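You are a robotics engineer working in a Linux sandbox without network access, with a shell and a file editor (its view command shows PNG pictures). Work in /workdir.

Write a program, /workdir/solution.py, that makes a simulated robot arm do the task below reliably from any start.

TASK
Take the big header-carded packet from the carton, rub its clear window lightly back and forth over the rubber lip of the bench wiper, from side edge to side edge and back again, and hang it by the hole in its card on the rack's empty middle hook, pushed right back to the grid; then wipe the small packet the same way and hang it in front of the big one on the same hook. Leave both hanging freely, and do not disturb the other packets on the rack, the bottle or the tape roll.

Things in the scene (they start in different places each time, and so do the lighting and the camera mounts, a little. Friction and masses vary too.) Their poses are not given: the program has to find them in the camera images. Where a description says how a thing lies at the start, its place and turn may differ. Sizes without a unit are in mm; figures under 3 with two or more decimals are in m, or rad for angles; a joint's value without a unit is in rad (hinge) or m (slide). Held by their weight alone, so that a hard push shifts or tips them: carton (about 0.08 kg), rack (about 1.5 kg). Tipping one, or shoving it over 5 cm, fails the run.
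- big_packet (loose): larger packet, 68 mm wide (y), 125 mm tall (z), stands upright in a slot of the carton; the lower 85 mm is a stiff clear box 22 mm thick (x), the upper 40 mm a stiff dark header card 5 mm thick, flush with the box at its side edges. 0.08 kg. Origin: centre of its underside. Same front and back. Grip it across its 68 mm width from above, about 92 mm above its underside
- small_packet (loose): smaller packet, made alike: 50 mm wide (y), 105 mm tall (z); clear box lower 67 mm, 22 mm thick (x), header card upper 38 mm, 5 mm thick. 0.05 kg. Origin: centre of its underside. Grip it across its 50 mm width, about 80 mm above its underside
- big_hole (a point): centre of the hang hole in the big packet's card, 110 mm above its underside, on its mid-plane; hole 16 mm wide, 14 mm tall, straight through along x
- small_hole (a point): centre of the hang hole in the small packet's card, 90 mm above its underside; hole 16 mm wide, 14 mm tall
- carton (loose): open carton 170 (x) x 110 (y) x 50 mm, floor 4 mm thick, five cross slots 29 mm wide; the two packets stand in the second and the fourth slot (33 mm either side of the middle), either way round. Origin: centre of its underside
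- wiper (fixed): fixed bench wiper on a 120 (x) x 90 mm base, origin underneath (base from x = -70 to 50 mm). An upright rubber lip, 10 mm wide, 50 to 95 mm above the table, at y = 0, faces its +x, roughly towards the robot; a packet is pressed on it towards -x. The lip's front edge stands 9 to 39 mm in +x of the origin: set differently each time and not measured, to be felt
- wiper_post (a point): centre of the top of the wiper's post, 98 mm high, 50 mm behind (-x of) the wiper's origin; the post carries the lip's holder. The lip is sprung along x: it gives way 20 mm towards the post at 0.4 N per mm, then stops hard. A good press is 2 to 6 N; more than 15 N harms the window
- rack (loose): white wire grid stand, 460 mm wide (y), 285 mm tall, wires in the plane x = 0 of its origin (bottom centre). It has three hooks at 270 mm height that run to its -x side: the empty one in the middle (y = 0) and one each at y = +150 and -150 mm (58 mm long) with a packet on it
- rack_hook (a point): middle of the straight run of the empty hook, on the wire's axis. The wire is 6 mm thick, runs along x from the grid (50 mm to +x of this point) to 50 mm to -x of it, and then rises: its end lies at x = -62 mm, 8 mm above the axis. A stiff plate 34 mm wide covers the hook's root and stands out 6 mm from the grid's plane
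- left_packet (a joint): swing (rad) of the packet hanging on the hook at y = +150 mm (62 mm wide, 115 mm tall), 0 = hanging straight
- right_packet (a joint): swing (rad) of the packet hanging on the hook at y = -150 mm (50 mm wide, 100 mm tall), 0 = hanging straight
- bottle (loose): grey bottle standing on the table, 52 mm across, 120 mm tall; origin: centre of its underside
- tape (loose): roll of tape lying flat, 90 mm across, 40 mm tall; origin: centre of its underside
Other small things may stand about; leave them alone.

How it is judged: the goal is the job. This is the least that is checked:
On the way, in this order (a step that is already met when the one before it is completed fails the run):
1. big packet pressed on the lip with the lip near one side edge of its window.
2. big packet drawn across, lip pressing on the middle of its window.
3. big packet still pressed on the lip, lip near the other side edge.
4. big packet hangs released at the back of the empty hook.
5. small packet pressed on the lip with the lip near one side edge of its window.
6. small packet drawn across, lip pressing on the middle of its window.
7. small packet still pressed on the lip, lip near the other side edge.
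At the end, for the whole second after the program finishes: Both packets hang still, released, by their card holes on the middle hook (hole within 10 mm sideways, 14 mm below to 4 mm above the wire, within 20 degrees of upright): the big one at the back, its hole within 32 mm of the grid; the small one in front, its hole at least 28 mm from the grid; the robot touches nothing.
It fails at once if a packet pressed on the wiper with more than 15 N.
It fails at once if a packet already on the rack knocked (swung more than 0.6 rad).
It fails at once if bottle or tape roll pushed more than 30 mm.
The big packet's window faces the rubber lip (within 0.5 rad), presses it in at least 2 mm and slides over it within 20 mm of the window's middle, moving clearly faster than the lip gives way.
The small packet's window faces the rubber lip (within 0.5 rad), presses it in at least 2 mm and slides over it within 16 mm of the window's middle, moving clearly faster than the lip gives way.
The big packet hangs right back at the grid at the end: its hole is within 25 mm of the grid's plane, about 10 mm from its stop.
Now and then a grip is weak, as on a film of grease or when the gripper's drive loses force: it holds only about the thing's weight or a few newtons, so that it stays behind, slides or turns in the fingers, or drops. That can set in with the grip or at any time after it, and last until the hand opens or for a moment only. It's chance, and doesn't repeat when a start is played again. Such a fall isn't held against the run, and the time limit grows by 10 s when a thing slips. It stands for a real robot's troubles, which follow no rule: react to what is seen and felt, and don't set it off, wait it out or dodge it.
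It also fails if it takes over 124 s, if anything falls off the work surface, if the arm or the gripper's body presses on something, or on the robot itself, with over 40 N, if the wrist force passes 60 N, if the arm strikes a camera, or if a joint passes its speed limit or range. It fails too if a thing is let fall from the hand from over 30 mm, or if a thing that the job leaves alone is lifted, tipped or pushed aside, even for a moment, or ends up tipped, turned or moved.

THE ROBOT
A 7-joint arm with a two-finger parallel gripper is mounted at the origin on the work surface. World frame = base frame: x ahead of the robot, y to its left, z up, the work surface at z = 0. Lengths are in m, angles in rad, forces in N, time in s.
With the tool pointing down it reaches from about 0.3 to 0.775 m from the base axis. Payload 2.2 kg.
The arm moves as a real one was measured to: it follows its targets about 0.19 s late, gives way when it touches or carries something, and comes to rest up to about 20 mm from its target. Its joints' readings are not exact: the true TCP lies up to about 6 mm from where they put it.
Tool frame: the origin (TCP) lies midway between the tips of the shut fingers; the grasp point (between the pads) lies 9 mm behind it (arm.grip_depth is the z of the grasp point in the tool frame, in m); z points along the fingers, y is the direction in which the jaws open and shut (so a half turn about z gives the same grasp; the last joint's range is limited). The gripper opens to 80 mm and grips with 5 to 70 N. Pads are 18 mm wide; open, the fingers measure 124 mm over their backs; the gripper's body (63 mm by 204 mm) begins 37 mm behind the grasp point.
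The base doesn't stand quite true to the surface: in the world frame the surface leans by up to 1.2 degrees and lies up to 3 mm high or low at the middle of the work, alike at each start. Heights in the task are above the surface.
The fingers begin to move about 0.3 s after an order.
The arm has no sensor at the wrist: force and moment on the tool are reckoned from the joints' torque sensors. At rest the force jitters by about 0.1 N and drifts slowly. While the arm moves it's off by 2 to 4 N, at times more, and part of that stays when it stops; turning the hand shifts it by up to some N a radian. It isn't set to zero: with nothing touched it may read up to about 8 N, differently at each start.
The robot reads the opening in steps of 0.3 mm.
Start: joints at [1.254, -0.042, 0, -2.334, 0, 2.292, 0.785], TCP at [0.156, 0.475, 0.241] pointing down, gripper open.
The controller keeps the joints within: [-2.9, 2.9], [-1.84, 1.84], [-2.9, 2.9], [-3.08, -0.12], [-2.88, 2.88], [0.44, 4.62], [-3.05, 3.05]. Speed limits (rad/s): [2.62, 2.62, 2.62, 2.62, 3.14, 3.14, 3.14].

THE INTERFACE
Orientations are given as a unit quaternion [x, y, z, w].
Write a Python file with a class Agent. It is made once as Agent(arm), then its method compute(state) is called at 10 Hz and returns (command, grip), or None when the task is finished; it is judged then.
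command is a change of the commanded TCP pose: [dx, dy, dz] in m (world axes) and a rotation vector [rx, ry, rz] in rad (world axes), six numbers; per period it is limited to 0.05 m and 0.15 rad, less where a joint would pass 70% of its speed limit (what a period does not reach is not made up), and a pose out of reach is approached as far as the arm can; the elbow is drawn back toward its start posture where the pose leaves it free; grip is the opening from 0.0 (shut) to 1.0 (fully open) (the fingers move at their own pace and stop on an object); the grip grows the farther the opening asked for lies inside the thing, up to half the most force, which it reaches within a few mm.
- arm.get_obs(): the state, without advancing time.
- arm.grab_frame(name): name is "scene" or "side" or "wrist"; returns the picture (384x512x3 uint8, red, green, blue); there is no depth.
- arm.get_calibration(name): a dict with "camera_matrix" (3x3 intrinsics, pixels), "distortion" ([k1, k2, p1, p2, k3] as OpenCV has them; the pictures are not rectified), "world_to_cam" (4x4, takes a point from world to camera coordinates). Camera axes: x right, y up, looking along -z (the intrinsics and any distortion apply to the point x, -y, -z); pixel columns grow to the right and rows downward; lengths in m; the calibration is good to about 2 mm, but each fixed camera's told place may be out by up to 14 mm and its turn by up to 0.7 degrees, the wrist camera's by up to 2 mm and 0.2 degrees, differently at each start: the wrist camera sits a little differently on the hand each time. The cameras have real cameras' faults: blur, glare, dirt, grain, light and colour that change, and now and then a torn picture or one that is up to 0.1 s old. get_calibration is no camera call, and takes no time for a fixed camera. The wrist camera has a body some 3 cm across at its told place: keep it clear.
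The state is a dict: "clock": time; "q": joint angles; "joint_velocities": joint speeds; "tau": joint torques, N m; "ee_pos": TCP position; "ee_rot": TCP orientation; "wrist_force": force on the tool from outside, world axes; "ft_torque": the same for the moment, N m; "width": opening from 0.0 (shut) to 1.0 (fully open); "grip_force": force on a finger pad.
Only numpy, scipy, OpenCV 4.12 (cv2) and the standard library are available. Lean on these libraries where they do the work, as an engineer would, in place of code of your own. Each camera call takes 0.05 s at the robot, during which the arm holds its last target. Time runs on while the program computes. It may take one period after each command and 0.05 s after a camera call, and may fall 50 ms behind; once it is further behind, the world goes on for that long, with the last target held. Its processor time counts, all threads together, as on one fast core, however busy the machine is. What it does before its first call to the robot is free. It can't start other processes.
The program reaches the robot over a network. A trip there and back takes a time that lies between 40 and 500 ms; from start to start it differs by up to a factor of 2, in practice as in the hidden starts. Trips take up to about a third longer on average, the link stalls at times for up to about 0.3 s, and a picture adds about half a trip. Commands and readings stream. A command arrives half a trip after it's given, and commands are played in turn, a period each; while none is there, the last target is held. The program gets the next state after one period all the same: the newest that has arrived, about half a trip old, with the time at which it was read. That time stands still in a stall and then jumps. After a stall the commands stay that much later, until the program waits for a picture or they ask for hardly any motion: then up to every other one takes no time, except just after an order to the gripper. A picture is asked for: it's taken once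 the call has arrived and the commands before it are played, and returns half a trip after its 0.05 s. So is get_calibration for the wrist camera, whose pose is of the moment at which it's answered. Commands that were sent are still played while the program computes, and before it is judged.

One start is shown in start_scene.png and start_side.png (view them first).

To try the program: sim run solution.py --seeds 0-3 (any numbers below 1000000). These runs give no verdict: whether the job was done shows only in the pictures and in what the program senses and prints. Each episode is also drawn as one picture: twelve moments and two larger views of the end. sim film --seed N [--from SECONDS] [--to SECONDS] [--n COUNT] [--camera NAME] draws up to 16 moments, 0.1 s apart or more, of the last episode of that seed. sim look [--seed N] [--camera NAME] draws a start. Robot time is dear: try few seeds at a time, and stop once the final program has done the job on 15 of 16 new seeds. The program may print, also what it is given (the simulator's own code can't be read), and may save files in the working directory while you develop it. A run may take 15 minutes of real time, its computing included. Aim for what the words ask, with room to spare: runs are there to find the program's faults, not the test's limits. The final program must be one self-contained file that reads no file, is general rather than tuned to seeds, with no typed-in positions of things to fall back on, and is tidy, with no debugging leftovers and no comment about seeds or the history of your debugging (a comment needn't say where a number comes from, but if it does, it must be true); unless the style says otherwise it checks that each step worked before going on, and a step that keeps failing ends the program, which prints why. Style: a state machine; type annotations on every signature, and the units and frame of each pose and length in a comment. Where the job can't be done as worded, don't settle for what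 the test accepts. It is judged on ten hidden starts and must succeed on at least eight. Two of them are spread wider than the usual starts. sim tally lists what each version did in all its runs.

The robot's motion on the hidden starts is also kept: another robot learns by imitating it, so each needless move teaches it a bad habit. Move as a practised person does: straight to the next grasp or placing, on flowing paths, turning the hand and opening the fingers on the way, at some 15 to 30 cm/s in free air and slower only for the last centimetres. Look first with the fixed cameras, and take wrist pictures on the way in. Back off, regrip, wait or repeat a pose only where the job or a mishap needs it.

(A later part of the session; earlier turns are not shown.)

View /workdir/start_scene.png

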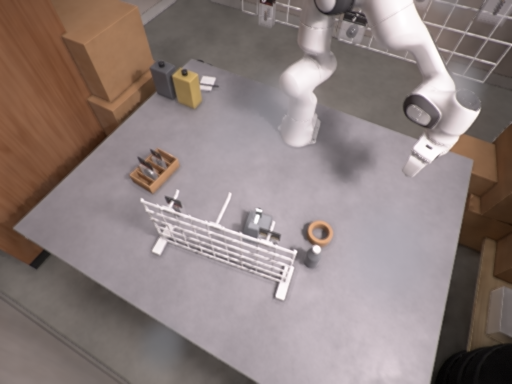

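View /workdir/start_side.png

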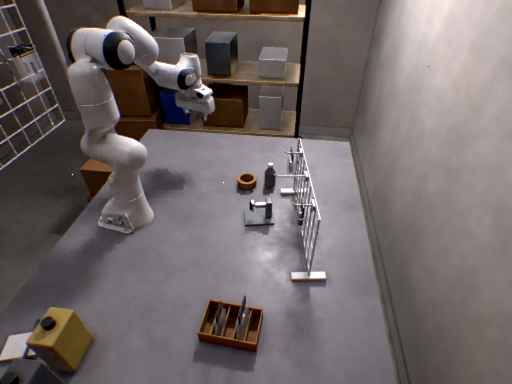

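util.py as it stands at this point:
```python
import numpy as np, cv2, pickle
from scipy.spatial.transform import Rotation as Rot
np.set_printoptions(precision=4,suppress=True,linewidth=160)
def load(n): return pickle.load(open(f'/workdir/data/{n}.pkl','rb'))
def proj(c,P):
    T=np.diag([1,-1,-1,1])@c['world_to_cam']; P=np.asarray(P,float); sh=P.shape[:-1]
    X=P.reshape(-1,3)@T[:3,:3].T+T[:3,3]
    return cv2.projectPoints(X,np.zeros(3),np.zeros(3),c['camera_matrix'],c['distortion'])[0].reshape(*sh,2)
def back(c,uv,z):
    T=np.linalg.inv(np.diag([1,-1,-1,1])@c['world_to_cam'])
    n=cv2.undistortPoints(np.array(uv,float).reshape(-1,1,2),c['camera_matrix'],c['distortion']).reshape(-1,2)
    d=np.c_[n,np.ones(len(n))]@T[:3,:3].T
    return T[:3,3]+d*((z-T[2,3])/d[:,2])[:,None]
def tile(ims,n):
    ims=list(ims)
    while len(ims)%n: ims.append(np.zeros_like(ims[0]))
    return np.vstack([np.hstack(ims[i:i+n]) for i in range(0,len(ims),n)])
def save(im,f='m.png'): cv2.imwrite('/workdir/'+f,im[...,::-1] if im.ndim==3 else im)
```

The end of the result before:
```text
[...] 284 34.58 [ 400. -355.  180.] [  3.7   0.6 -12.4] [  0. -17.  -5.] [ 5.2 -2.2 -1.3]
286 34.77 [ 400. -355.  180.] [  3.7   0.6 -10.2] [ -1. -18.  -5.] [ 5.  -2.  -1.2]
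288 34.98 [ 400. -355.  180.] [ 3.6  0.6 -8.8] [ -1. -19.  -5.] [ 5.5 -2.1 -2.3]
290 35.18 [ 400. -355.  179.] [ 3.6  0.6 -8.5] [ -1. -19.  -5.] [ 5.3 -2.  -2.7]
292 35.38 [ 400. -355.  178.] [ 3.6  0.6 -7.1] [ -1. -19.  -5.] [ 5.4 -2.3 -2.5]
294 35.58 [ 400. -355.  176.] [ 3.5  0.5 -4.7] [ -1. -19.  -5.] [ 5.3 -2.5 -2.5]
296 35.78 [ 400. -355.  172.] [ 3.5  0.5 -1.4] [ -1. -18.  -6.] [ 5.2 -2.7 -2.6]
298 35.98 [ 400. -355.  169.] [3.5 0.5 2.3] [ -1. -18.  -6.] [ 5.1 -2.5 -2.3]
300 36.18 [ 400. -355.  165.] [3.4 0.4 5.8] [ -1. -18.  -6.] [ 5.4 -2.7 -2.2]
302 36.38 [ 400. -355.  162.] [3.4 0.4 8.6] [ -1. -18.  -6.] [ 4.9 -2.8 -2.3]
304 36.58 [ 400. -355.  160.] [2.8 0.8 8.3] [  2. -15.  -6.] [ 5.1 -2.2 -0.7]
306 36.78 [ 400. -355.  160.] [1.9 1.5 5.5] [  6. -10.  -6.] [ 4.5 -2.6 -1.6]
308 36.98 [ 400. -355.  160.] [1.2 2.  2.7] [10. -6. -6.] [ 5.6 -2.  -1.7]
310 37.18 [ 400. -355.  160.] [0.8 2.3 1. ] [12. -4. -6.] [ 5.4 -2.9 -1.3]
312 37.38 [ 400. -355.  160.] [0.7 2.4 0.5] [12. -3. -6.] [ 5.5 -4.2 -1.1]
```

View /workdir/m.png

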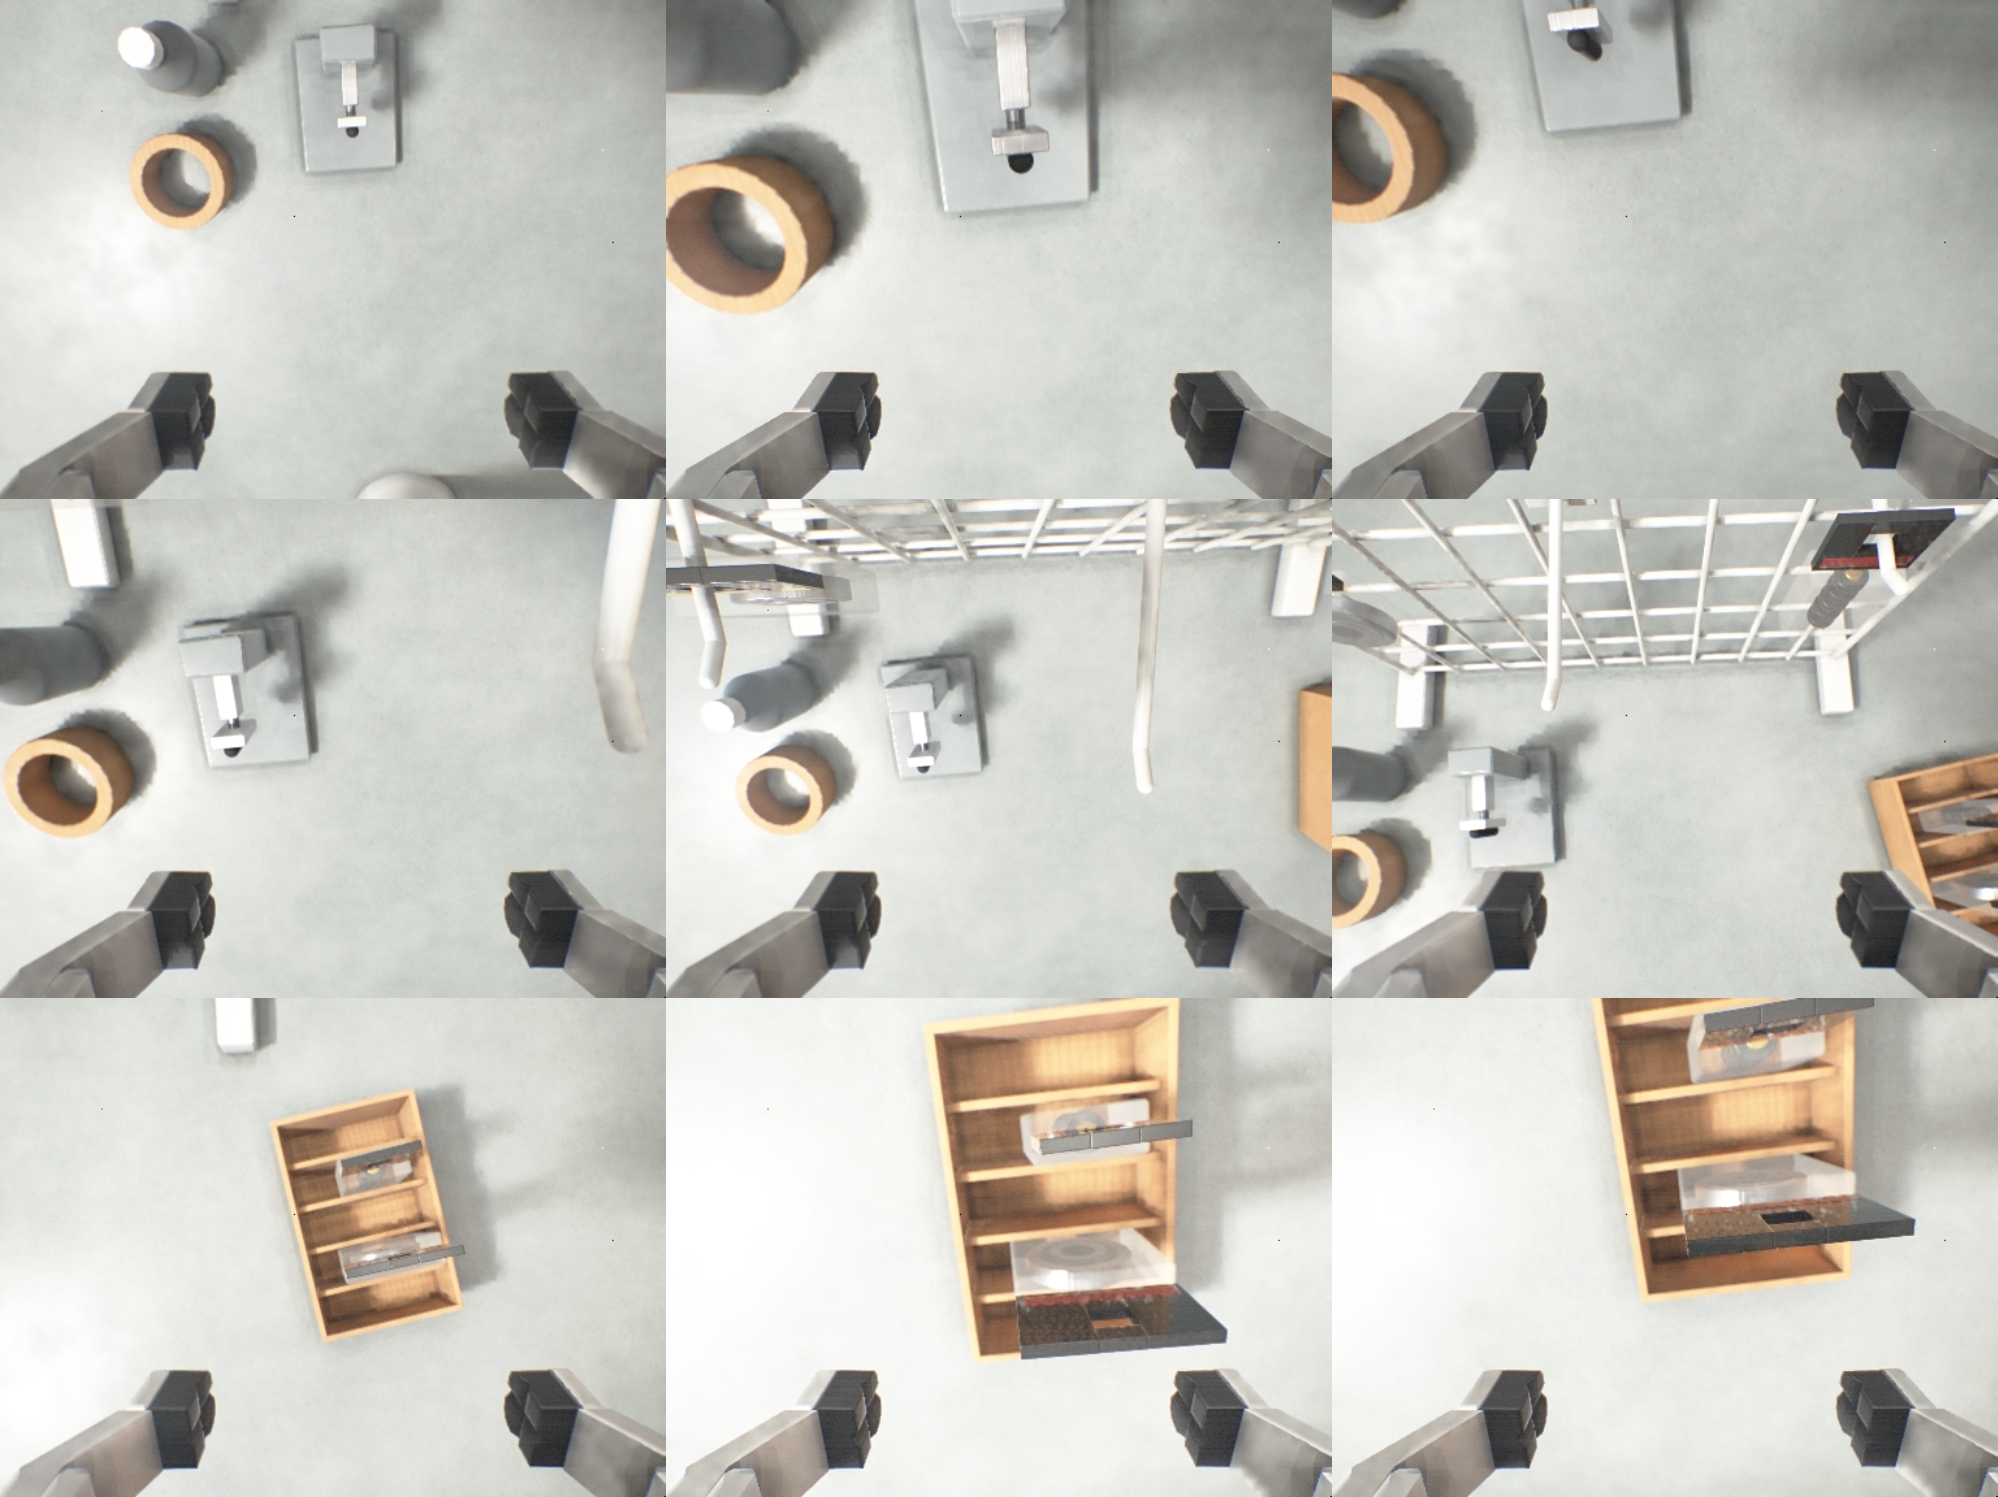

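```bash
cd /workdir; cat > kin.py <<'E'
from util import *
DH=[(0,.333,0),(0,0,-1),(0,.316,1),(.0825,0,1),(-.0825,.384,-1),(0,0,1),(.088,0,1)]
def fk(q,L=.2192):
    T=np.eye(4);Z=[];O=[]
    for (a,d,al),t in zip(DH,q):
        ca,sa=(1,0) if al==0 else (0,al);c,s=np.cos(t),np.sin(t)
        T=T@np.array([[c,-s,0,a],[s*ca,c*ca,-sa,-sa*d],[s*sa,c*sa,ca,ca*d],[0,0,0,1]]);Z.append(T[:3,2]);O.append(T[:3,3])
    p=T[:3,3]+L*T[:3,2];R=T[:3,:3]@Rot.from_euler('z',-np.pi/4).as_matrix();Z=np.array(Z)
    return p,R,np.vstack([np.cross(Z,p-np.array(O)).T,Z.T])
def plot(series,t,h=200,w=1900):
    ims=[]
    for name,ys in series:
        im=np.full((h,w,3),255,np.uint8); ys=np.atleast_2d(ys); lo,hi=np.nanmin(ys),np.nanmax(ys)+1e-9
        X=(t-t[0])/(t[-1]-t[0])*(w-1)
        for k in np.arange(np.ceil(t[0]),t[-1]):
            x=int((k-t[0])/(t[-1]-t[0])*(w-1));cv2.line(im,(x,0),(x,h),(230,230,230))
            if k%2==0:cv2.putText(im,'%d'%k,(x,h-4),0,.4,(90,90,90))
        y0=int((hi)/(hi-lo)*(h-1));cv2.line(im,(0,y0),(w,y0),(150,150,150))
        for y,c in zip(ys,[(220,0,0),(0,150,0),(0,0,255),(0,0,0),(200,0,200)]):
            cv2.polylines(im,[np.c_[X,(hi-y)/(hi-lo)*(h-1)].astype(np.int32)],False,c,1,cv2.LINE_AA)
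        cv2.putText(im,'%s [%.3g %.3g]'%(name,lo,hi),(5,15),0,.5,(0,0,0));im[-1]=0;ims.append(im)
    return np.vstack(ims)
E
cat > an2.py <<'E'
from kin import *
d=load('p1_0');L=d['log']
for st,_,_ in L[::80]:
    p,R,J=fk(st['q']);print(Rot.from_quat(st['ee_rot']).inv().apply(p-st['ee_pos']),(Rot.from_matrix(R).inv()*Rot.from_quat(st['ee_rot'])).as_rotvec(),st['q'])
q0=L[0][0]['q'];q=q0.copy();Qc=[]
for st,p,r in L:
    for it in range(4):
        pp,R,J=fk(q);e=np.r_[p-pp,(Rot.from_quat(r)*Rot.from_matrix(R).inv()).as_rotvec()];Ji=np.linalg.pinv(J)
        q=q+Ji@e+(np.eye(7)-Ji@J)@(q0-q)*.1
    Qc.append(q)
Qc=np.array(Qc);Q=np.array([l[0]['q'] for l in L]);t=np.array([l[0]['clock'] for l in L])
ti=np.arange(len(L))*.1
save(np.vstack([plot([(f'e{j+1}',np.clip([Qc[:-3,j]-Q[3:,j],np.gradient(Q[3:,j])*10*.2],-.03,.03)*1e3) for j in range(7)],ti[3:])]))
E
python3 an2.py
```

View /workdir/m.png

```text
[0. 0. 0.] [0. 0. 0.] [ 1.2539 -0.0377  0.0002 -2.3338  0.      2.2925  0.7854]
[-0.  0.  0.] [ 0. -0.  0.] [ 0.1255 -0.0993 -0.1116 -2.3617 -0.0286  2.2967  0.8271]
[-0.  0. -0.] [0. 0. 0.] [-0.4612  0.282  -0.2202 -2.1737  0.1101  2.4639 -0.0854]
[-0.  0. -0.] [0. 0. 0.] [-0.6909  0.1977 -0.0139 -2.2816  0.0269  2.4639 -0.0522]
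```

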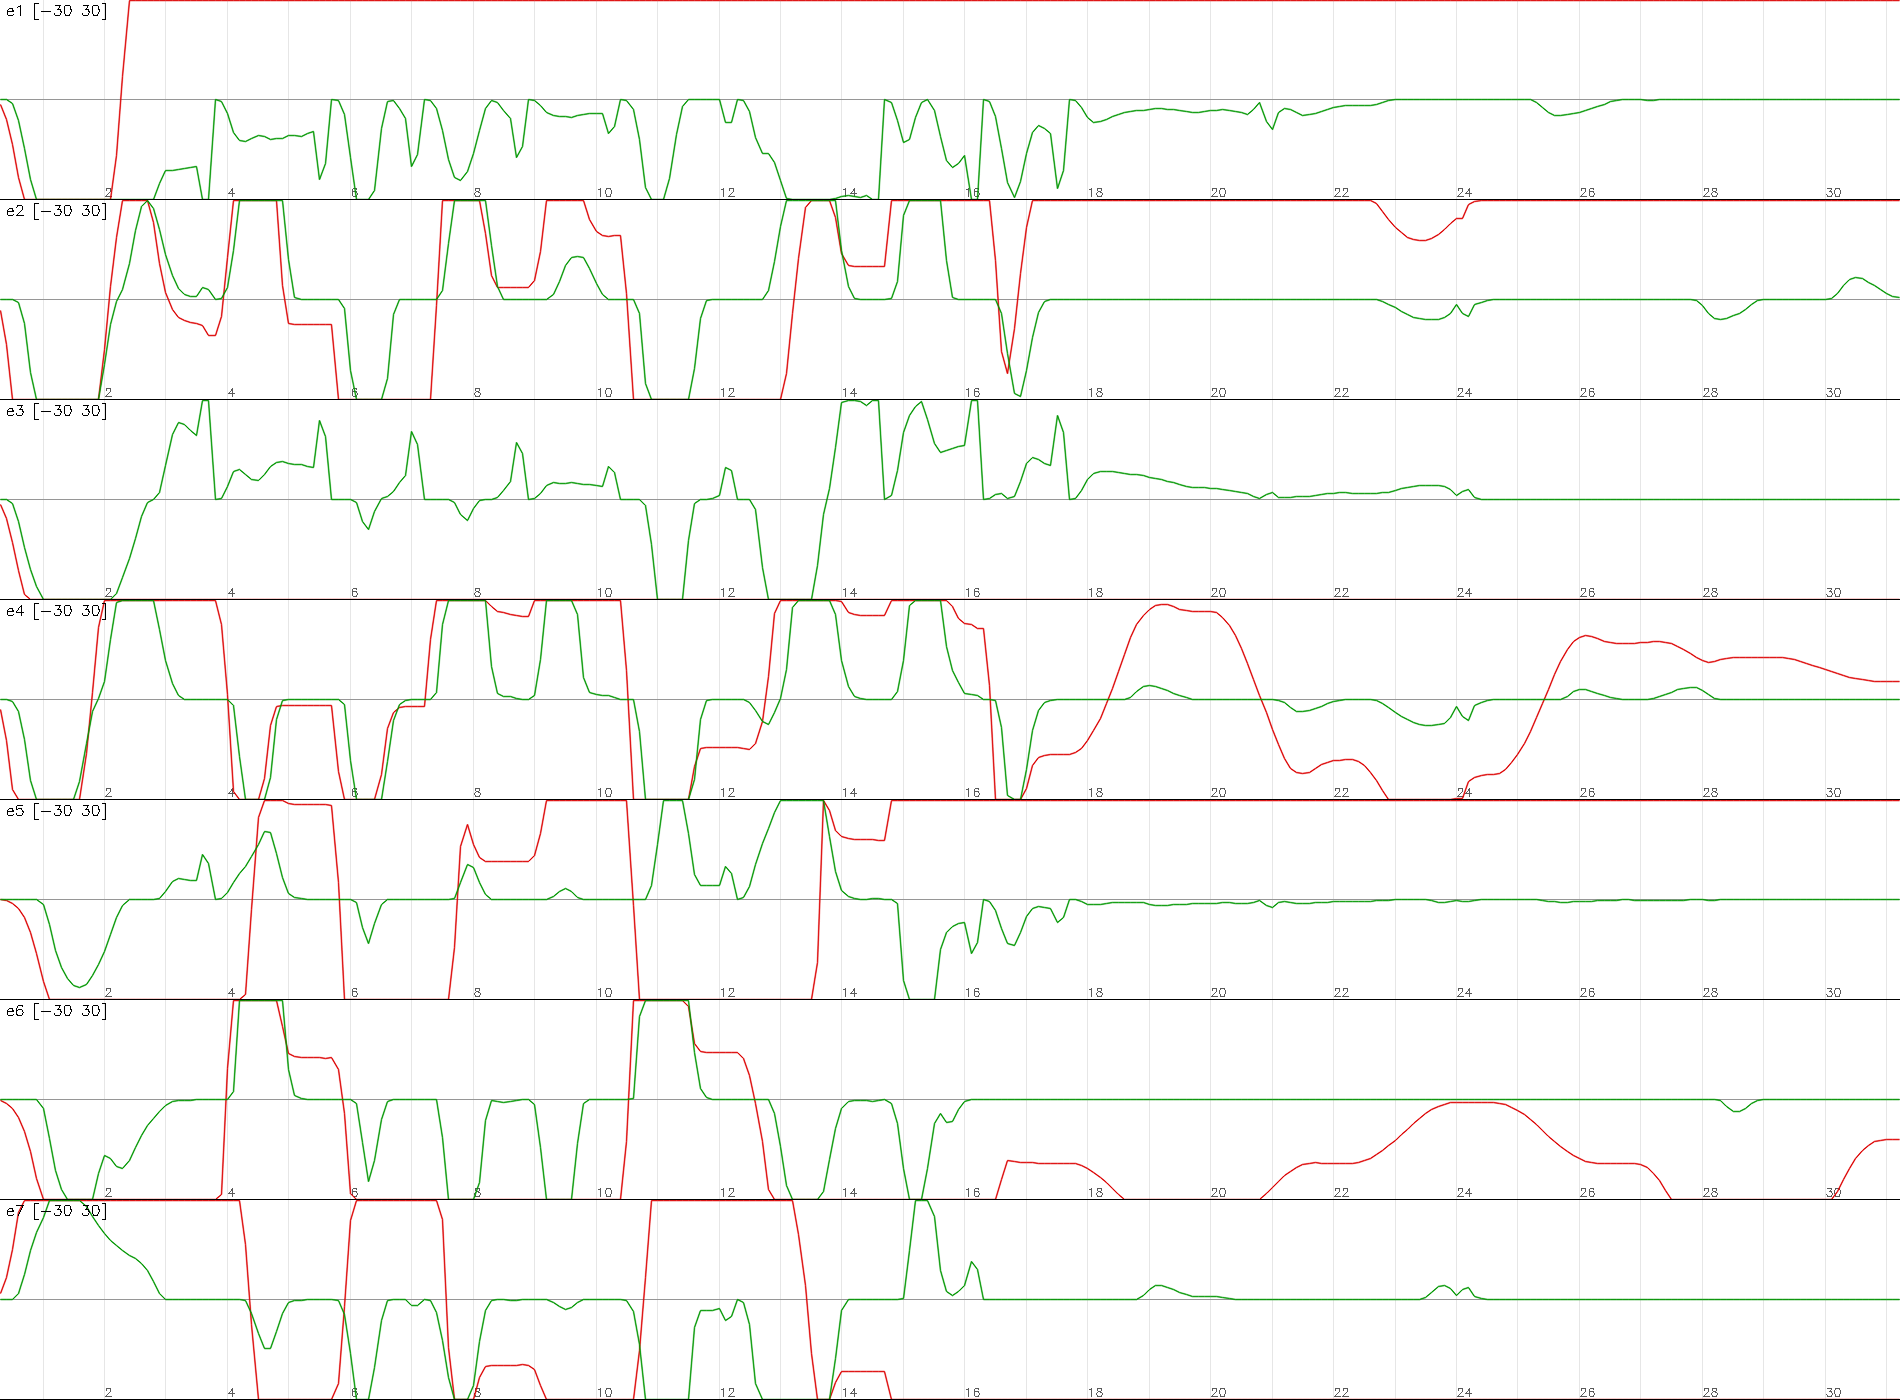

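```bash
cd /workdir; cat > an2.py <<'E'
from kin import *
from scipy.optimize import least_squares
d=load('p1_0');L=d['log']
Q=np.array([l[0]['q'] for l in L]);t=np.array([l[0]['clock'] for l in L])
tc=t.copy()
for i in range(len(t)-2,-1,-1): tc[i]=min(tc[i],tc[i+1]-.1) if i<6 else tc[i]
for i in range(7,len(t)): tc[i]=max(tc[i],tc[i-1]+.1)
def ik(k):
    q0=L[0][0]['q'];q=q0.copy();Qc=[]
    for st,p,r in L:
        for it in range(3):
            pp,R,J=fk(q);e=np.r_[p-pp,(Rot.from_quat(r)*Rot.from_matrix(R).inv()).as_rotvec()];Ji=np.linalg.pinv(J)
            q=q+Ji@e+(np.eye(7)-Ji@J)[:,2]*(-q[2])*k*(it==0)
        Qc.append(q)
    return np.array(Qc)
dt=.01;ts=np.arange(0,t[-1],dt)
def sim(Qc,D,tau,db,bias,m):
    U=np.array([np.interp(ts,np.c_[tc+D,tc+D+.0999].ravel(),np.c_[np.r_[Qc[0,j],Qc[:-1,j]],Qc[:,j]].ravel()) for j in range(7)]).T
    q=Q[0].copy();v=np.zeros(7);o=[]
    for u in U:
        z=v*m/dt+u+bias-q; v=np.sign(z)*np.maximum(abs(z)-db,0)/(m/dt+tau);q=q+v*dt;o.append(q)
    o=np.array(o);return np.array([np.interp(t,ts,o[:,j]) for j in range(7)]).T
best=None
for k in (.03,.05,.08,.12):
    Qc=ik(k)
    f=lambda x:(sim(Qc,x[0],x[1:8],x[8:15],x[15:22],x[22:29])-Q).ravel()
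    r=least_squares(f,np.r_[.25,[.15]*7,[.01]*7,[0]*7,[.005]*7],bounds=(np.r_[0,[.01]*7,[0]*7,[-1]*7,[0]*7],2),loss='soft_l1',f_scale=.002,max_nfev=15,diff_step=None)
    print(k,r.cost,r.x[0],r.x[1:].reshape(4,7),sep='\n')
    if best is None or r.cost<best[0]:best=(r.cost,r.fun.reshape(-1,7),Qc)
save(plot([(f'e{j+1}',np.clip([best[1][:,j],best[2][:,j]-Q[:,j]],-.04,.04)*1e3) for j in range(7)],t))
E
time python3 an2.py
```

View /workdir/m.png

```text
0.03
0.11825443840524257
0.25305239262275747
[[ 0.1921  0.2653  0.0476  0.2438  0.1386  0.241   0.0309]
 [ 0.0535  0.0172  0.0025  0.0227  0.0045  0.0299  0.0271]
 [-0.2028  0.0075  0.1672  0.0011 -0.0151  0.0142  0.0178]
 [ 0.4537  0.0273  0.0025  0.0253  0.0047  0.0071  0.0492]]
0.05
0.050375343597571
0.24644318690950281
[[ 0.1715  0.1975  0.1384  0.2068  0.1501  0.163   0.1738]
 [ 0.0118  0.0337  0.0058  0.0348  0.0166  0.0537  0.0271]
 [-0.0552  0.0017  0.0534 -0.0016 -0.0024 -0.0056 -0.0009]
 [ 0.041   0.0453  0.0202  0.0259  0.0048  0.0197  0.013 ]]
0.08
0.023856543715210333
0.2968427895132246
[[ 0.1109  0.2032  0.1217  0.1777  0.1733  0.1465  0.15  ]
 [ 0.0135  0.0231  0.0096  0.0326  0.0224  0.0309  0.0325]
 [ 0.0027  0.0075 -0.005  -0.0013  0.0007  0.0069 -0.0033]
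 [ 0.0115  0.0258  0.0074  0.0175  0.0052  0.0075  0.0125]]
0.12
0.05150376721975727
0.28064923154228866
[[ 0.1583  0.2115  0.2306  0.2127  0.2245  0.1605  0.1798]
 [ 0.0384  0.0252  0.0116  0.0239  0.0266  0.0307  0.0355]
 [ 0.0116  0.0064 -0.0384  0.0017  0.0005  0.0064 -0.0038]
 [ 0.0076  0.0298  0.0278  0.0202  0.0206  0.0099  0.0195]]

real	0m38.259s
user	0m52.230s
sys	0m0.103s
```

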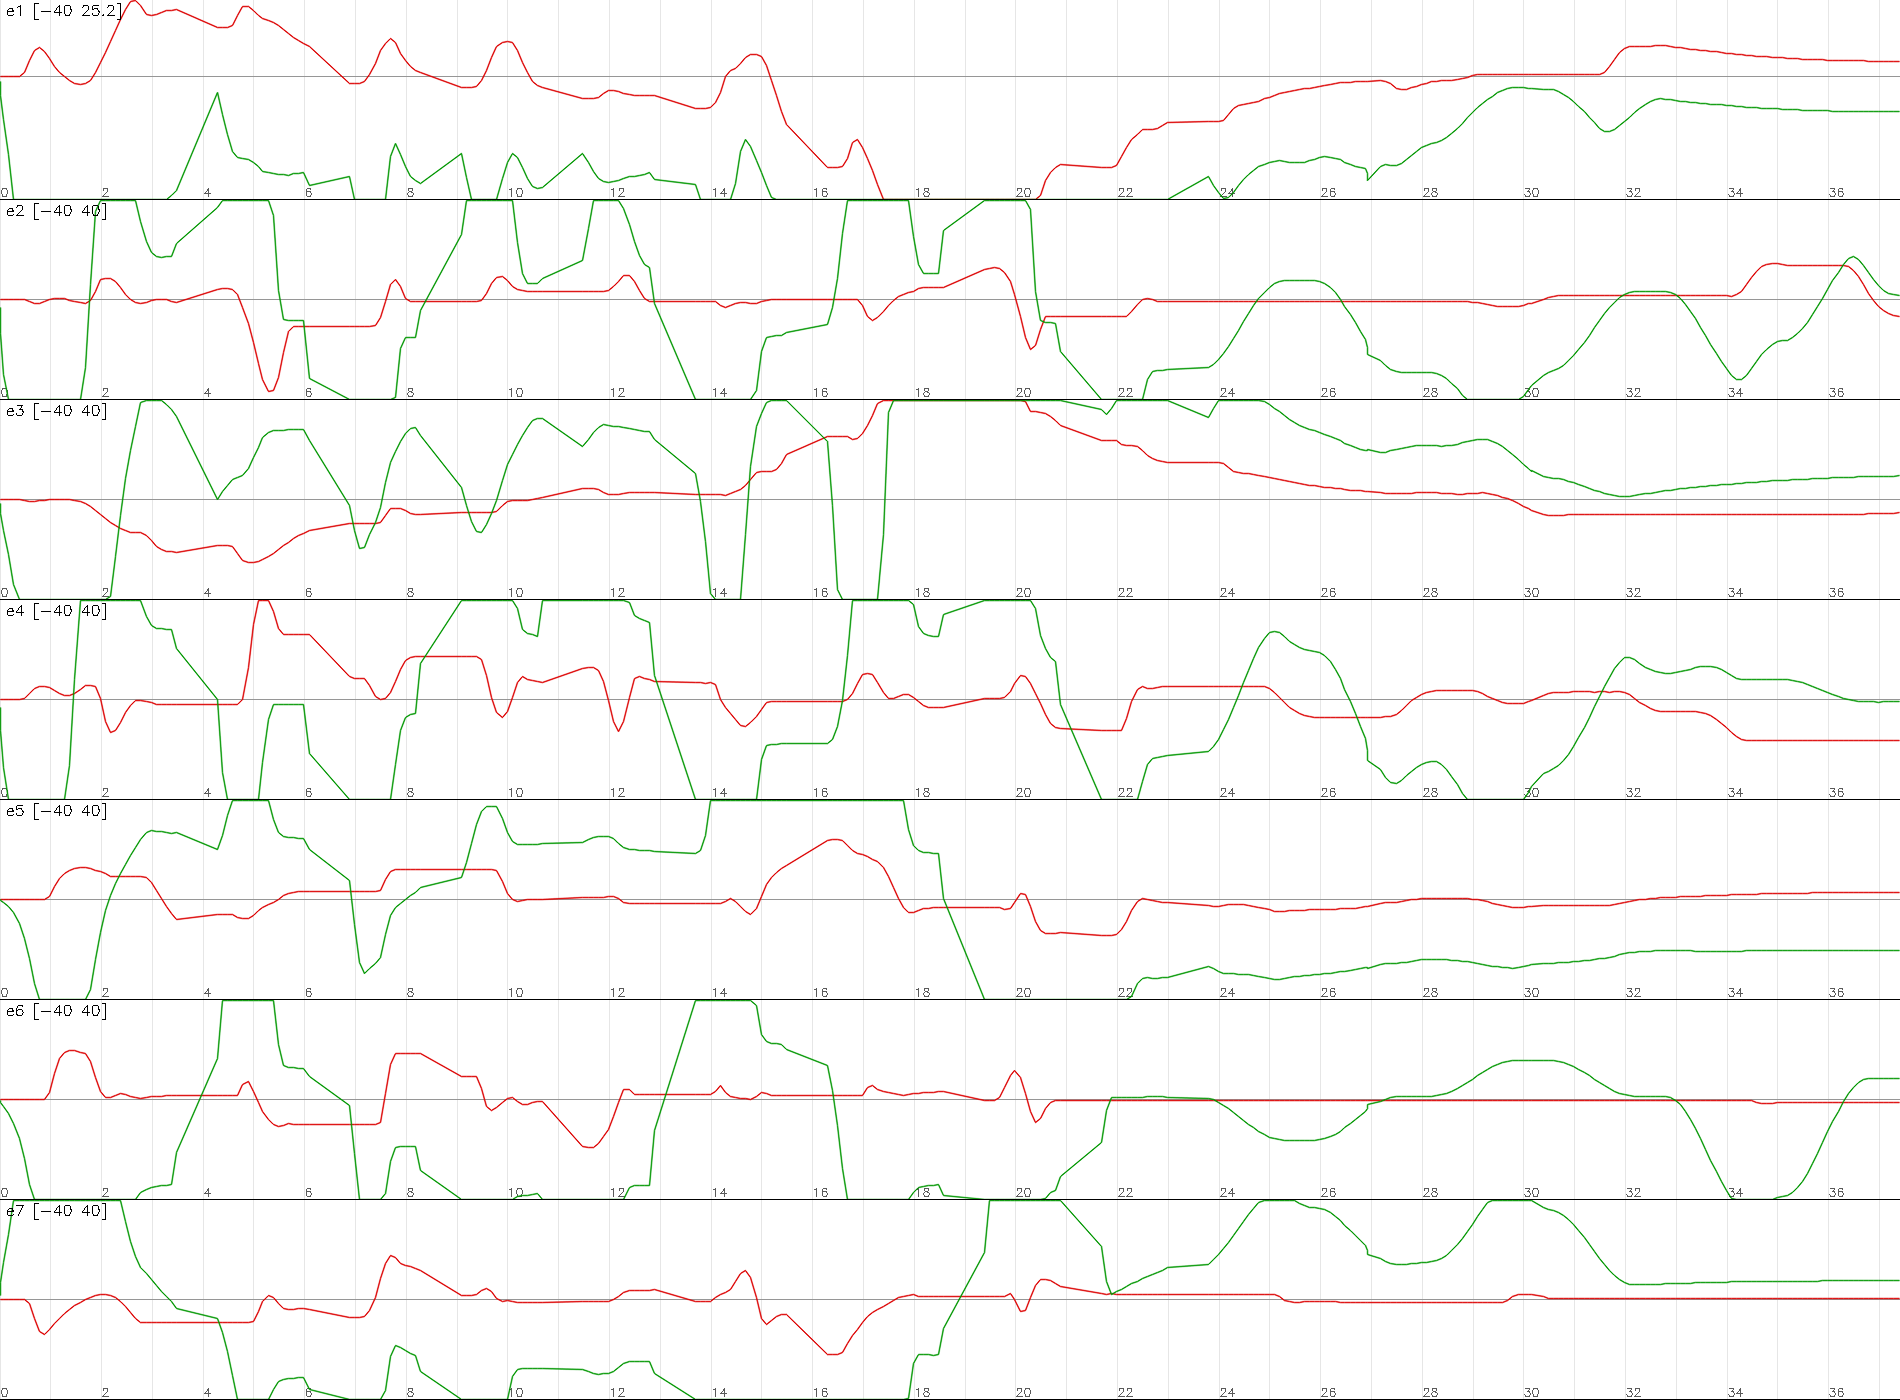

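```bash
cd /workdir; cat > an3.py <<'E'
from kin import *
from scipy.optimize import least_squares
d=load('p1_0');L=d['log']
Q=np.array([l[0]['q'] for l in L]);t=np.array([l[0]['clock'] for l in L]);V=np.array([l[0]['joint_velocities'] for l in L])
tc=t.copy()
for i in range(6,-1,-1): tc[i]=tc[i+1]-.1
for i in range(7,len(t)): tc[i]=max(tc[i],tc[i-1]+.1)
def ik(k):
    q0=L[0][0]['q'];q=q0.copy();Qc=[]
    for st,p,r in L:
        for it in range(3):
            pp,R,J=fk(q);e=np.r_[p-pp,(Rot.from_quat(r)*Rot.from_matrix(R).inv()).as_rotvec()];Ji=np.linalg.pinv(J)
            q=q+Ji@e+(np.eye(7)-Ji@J)[:,2]*(-q[2])*k*(it==0)
        Qc.append(q)
    return np.array(Qc)
Kq=np.array([40,30,50,25,35,25,10.]);Dq=np.array([4,6,5,5,3,2,1.])
def torques(x,Qc):
    D,Lf,kx,kr,dx,dr=x[:6]
    U=np.array([np.interp(t,np.c_[tc+D,tc+D+.0999].ravel(),np.c_[np.r_[Qc[0,j],Qc[:-1,j]],Qc[:,j]].ravel()) for j in range(7)]).T
    o=[]
    for q,u,v in zip(Q,U,V):
        J=fk(q,Lf)[2];o.append((J.T@np.diag([kx]*3+[kr]*3)@J+np.diag(Kq))@(u-q)-(J.T@np.diag([dx]*3+[dr]*3)@J+np.diag(Dq))@v)
    return np.array(o)
W=(abs(V)>.006)*(abs(V).max(1)<.25)[:,None]
best=None
for k in (.07,.08,.09,.1):
    Qc=ik(k)
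    f=lambda x:(W*(torques(x,Qc)-x[6:13]*np.sign(V)-x[13:20])).ravel()
    r=least_squares(f,np.r_[.25,.107,750,15,37,2,[.5]*7,[0]*7],loss='soft_l1',f_scale=.1,x_scale='jac',max_nfev=15)
    print(k,r.cost,r.x[:6],r.x[6:].reshape(2,7),sep='\n')
    if best is None or r.cost<best[0]:best=(r.cost,r.x,Qc)
T=torques(best[1],best[2])
save(plot([(f'e{j+1}',np.clip([T[:,j],V[:,j]*20],-2.5,2.5)) for j in range(7)],t))
E
time python3 an3.py
```

View /workdir/m.png

```text
0.07
12.874449775662267
[  0.3663   0.0035 -51.0853   2.4757  -8.2388  -0.0655]
[[ 0.144   0.3635  0.1387  0.3802  0.6456  0.7013  0.3194]
 [ 0.0784 -0.2467 -0.1424 -0.1691 -0.028  -0.3157  0.0314]]
0.08
14.77355173859116
[ 0.3857  0.1954 94.6106  4.6345 -2.987  -0.1621]
[[-0.3004  0.5566  0.7513  0.6094  0.805   0.6763  0.3796]
 [-1.0621 -0.4541  0.0735 -0.0041 -0.129  -0.2385  0.0419]]
0.09
18.722524912464735
[  0.39     0.1568 119.3671   6.3704  -7.0256  -0.2578]
[[-0.1958  0.6324  1.1923  0.6504  0.9731  0.6834  0.4298]
 [-1.4325 -0.4852  0.1845  0.0228 -0.1593 -0.2284  0.0481]]
0.1
22.546087728413426
[  0.3964   0.1481 118.0818   6.3997 -12.1351  -0.4904]
[[ 0.9379  0.6466  1.5363  0.6617  1.1121  0.6704  0.4532]
 [-0.6744 -0.4698  0.3289  0.0158 -0.1727 -0.231   0.049 ]]

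real	0m27.013s
user	0m42.181s
sys	0m0.149s
```

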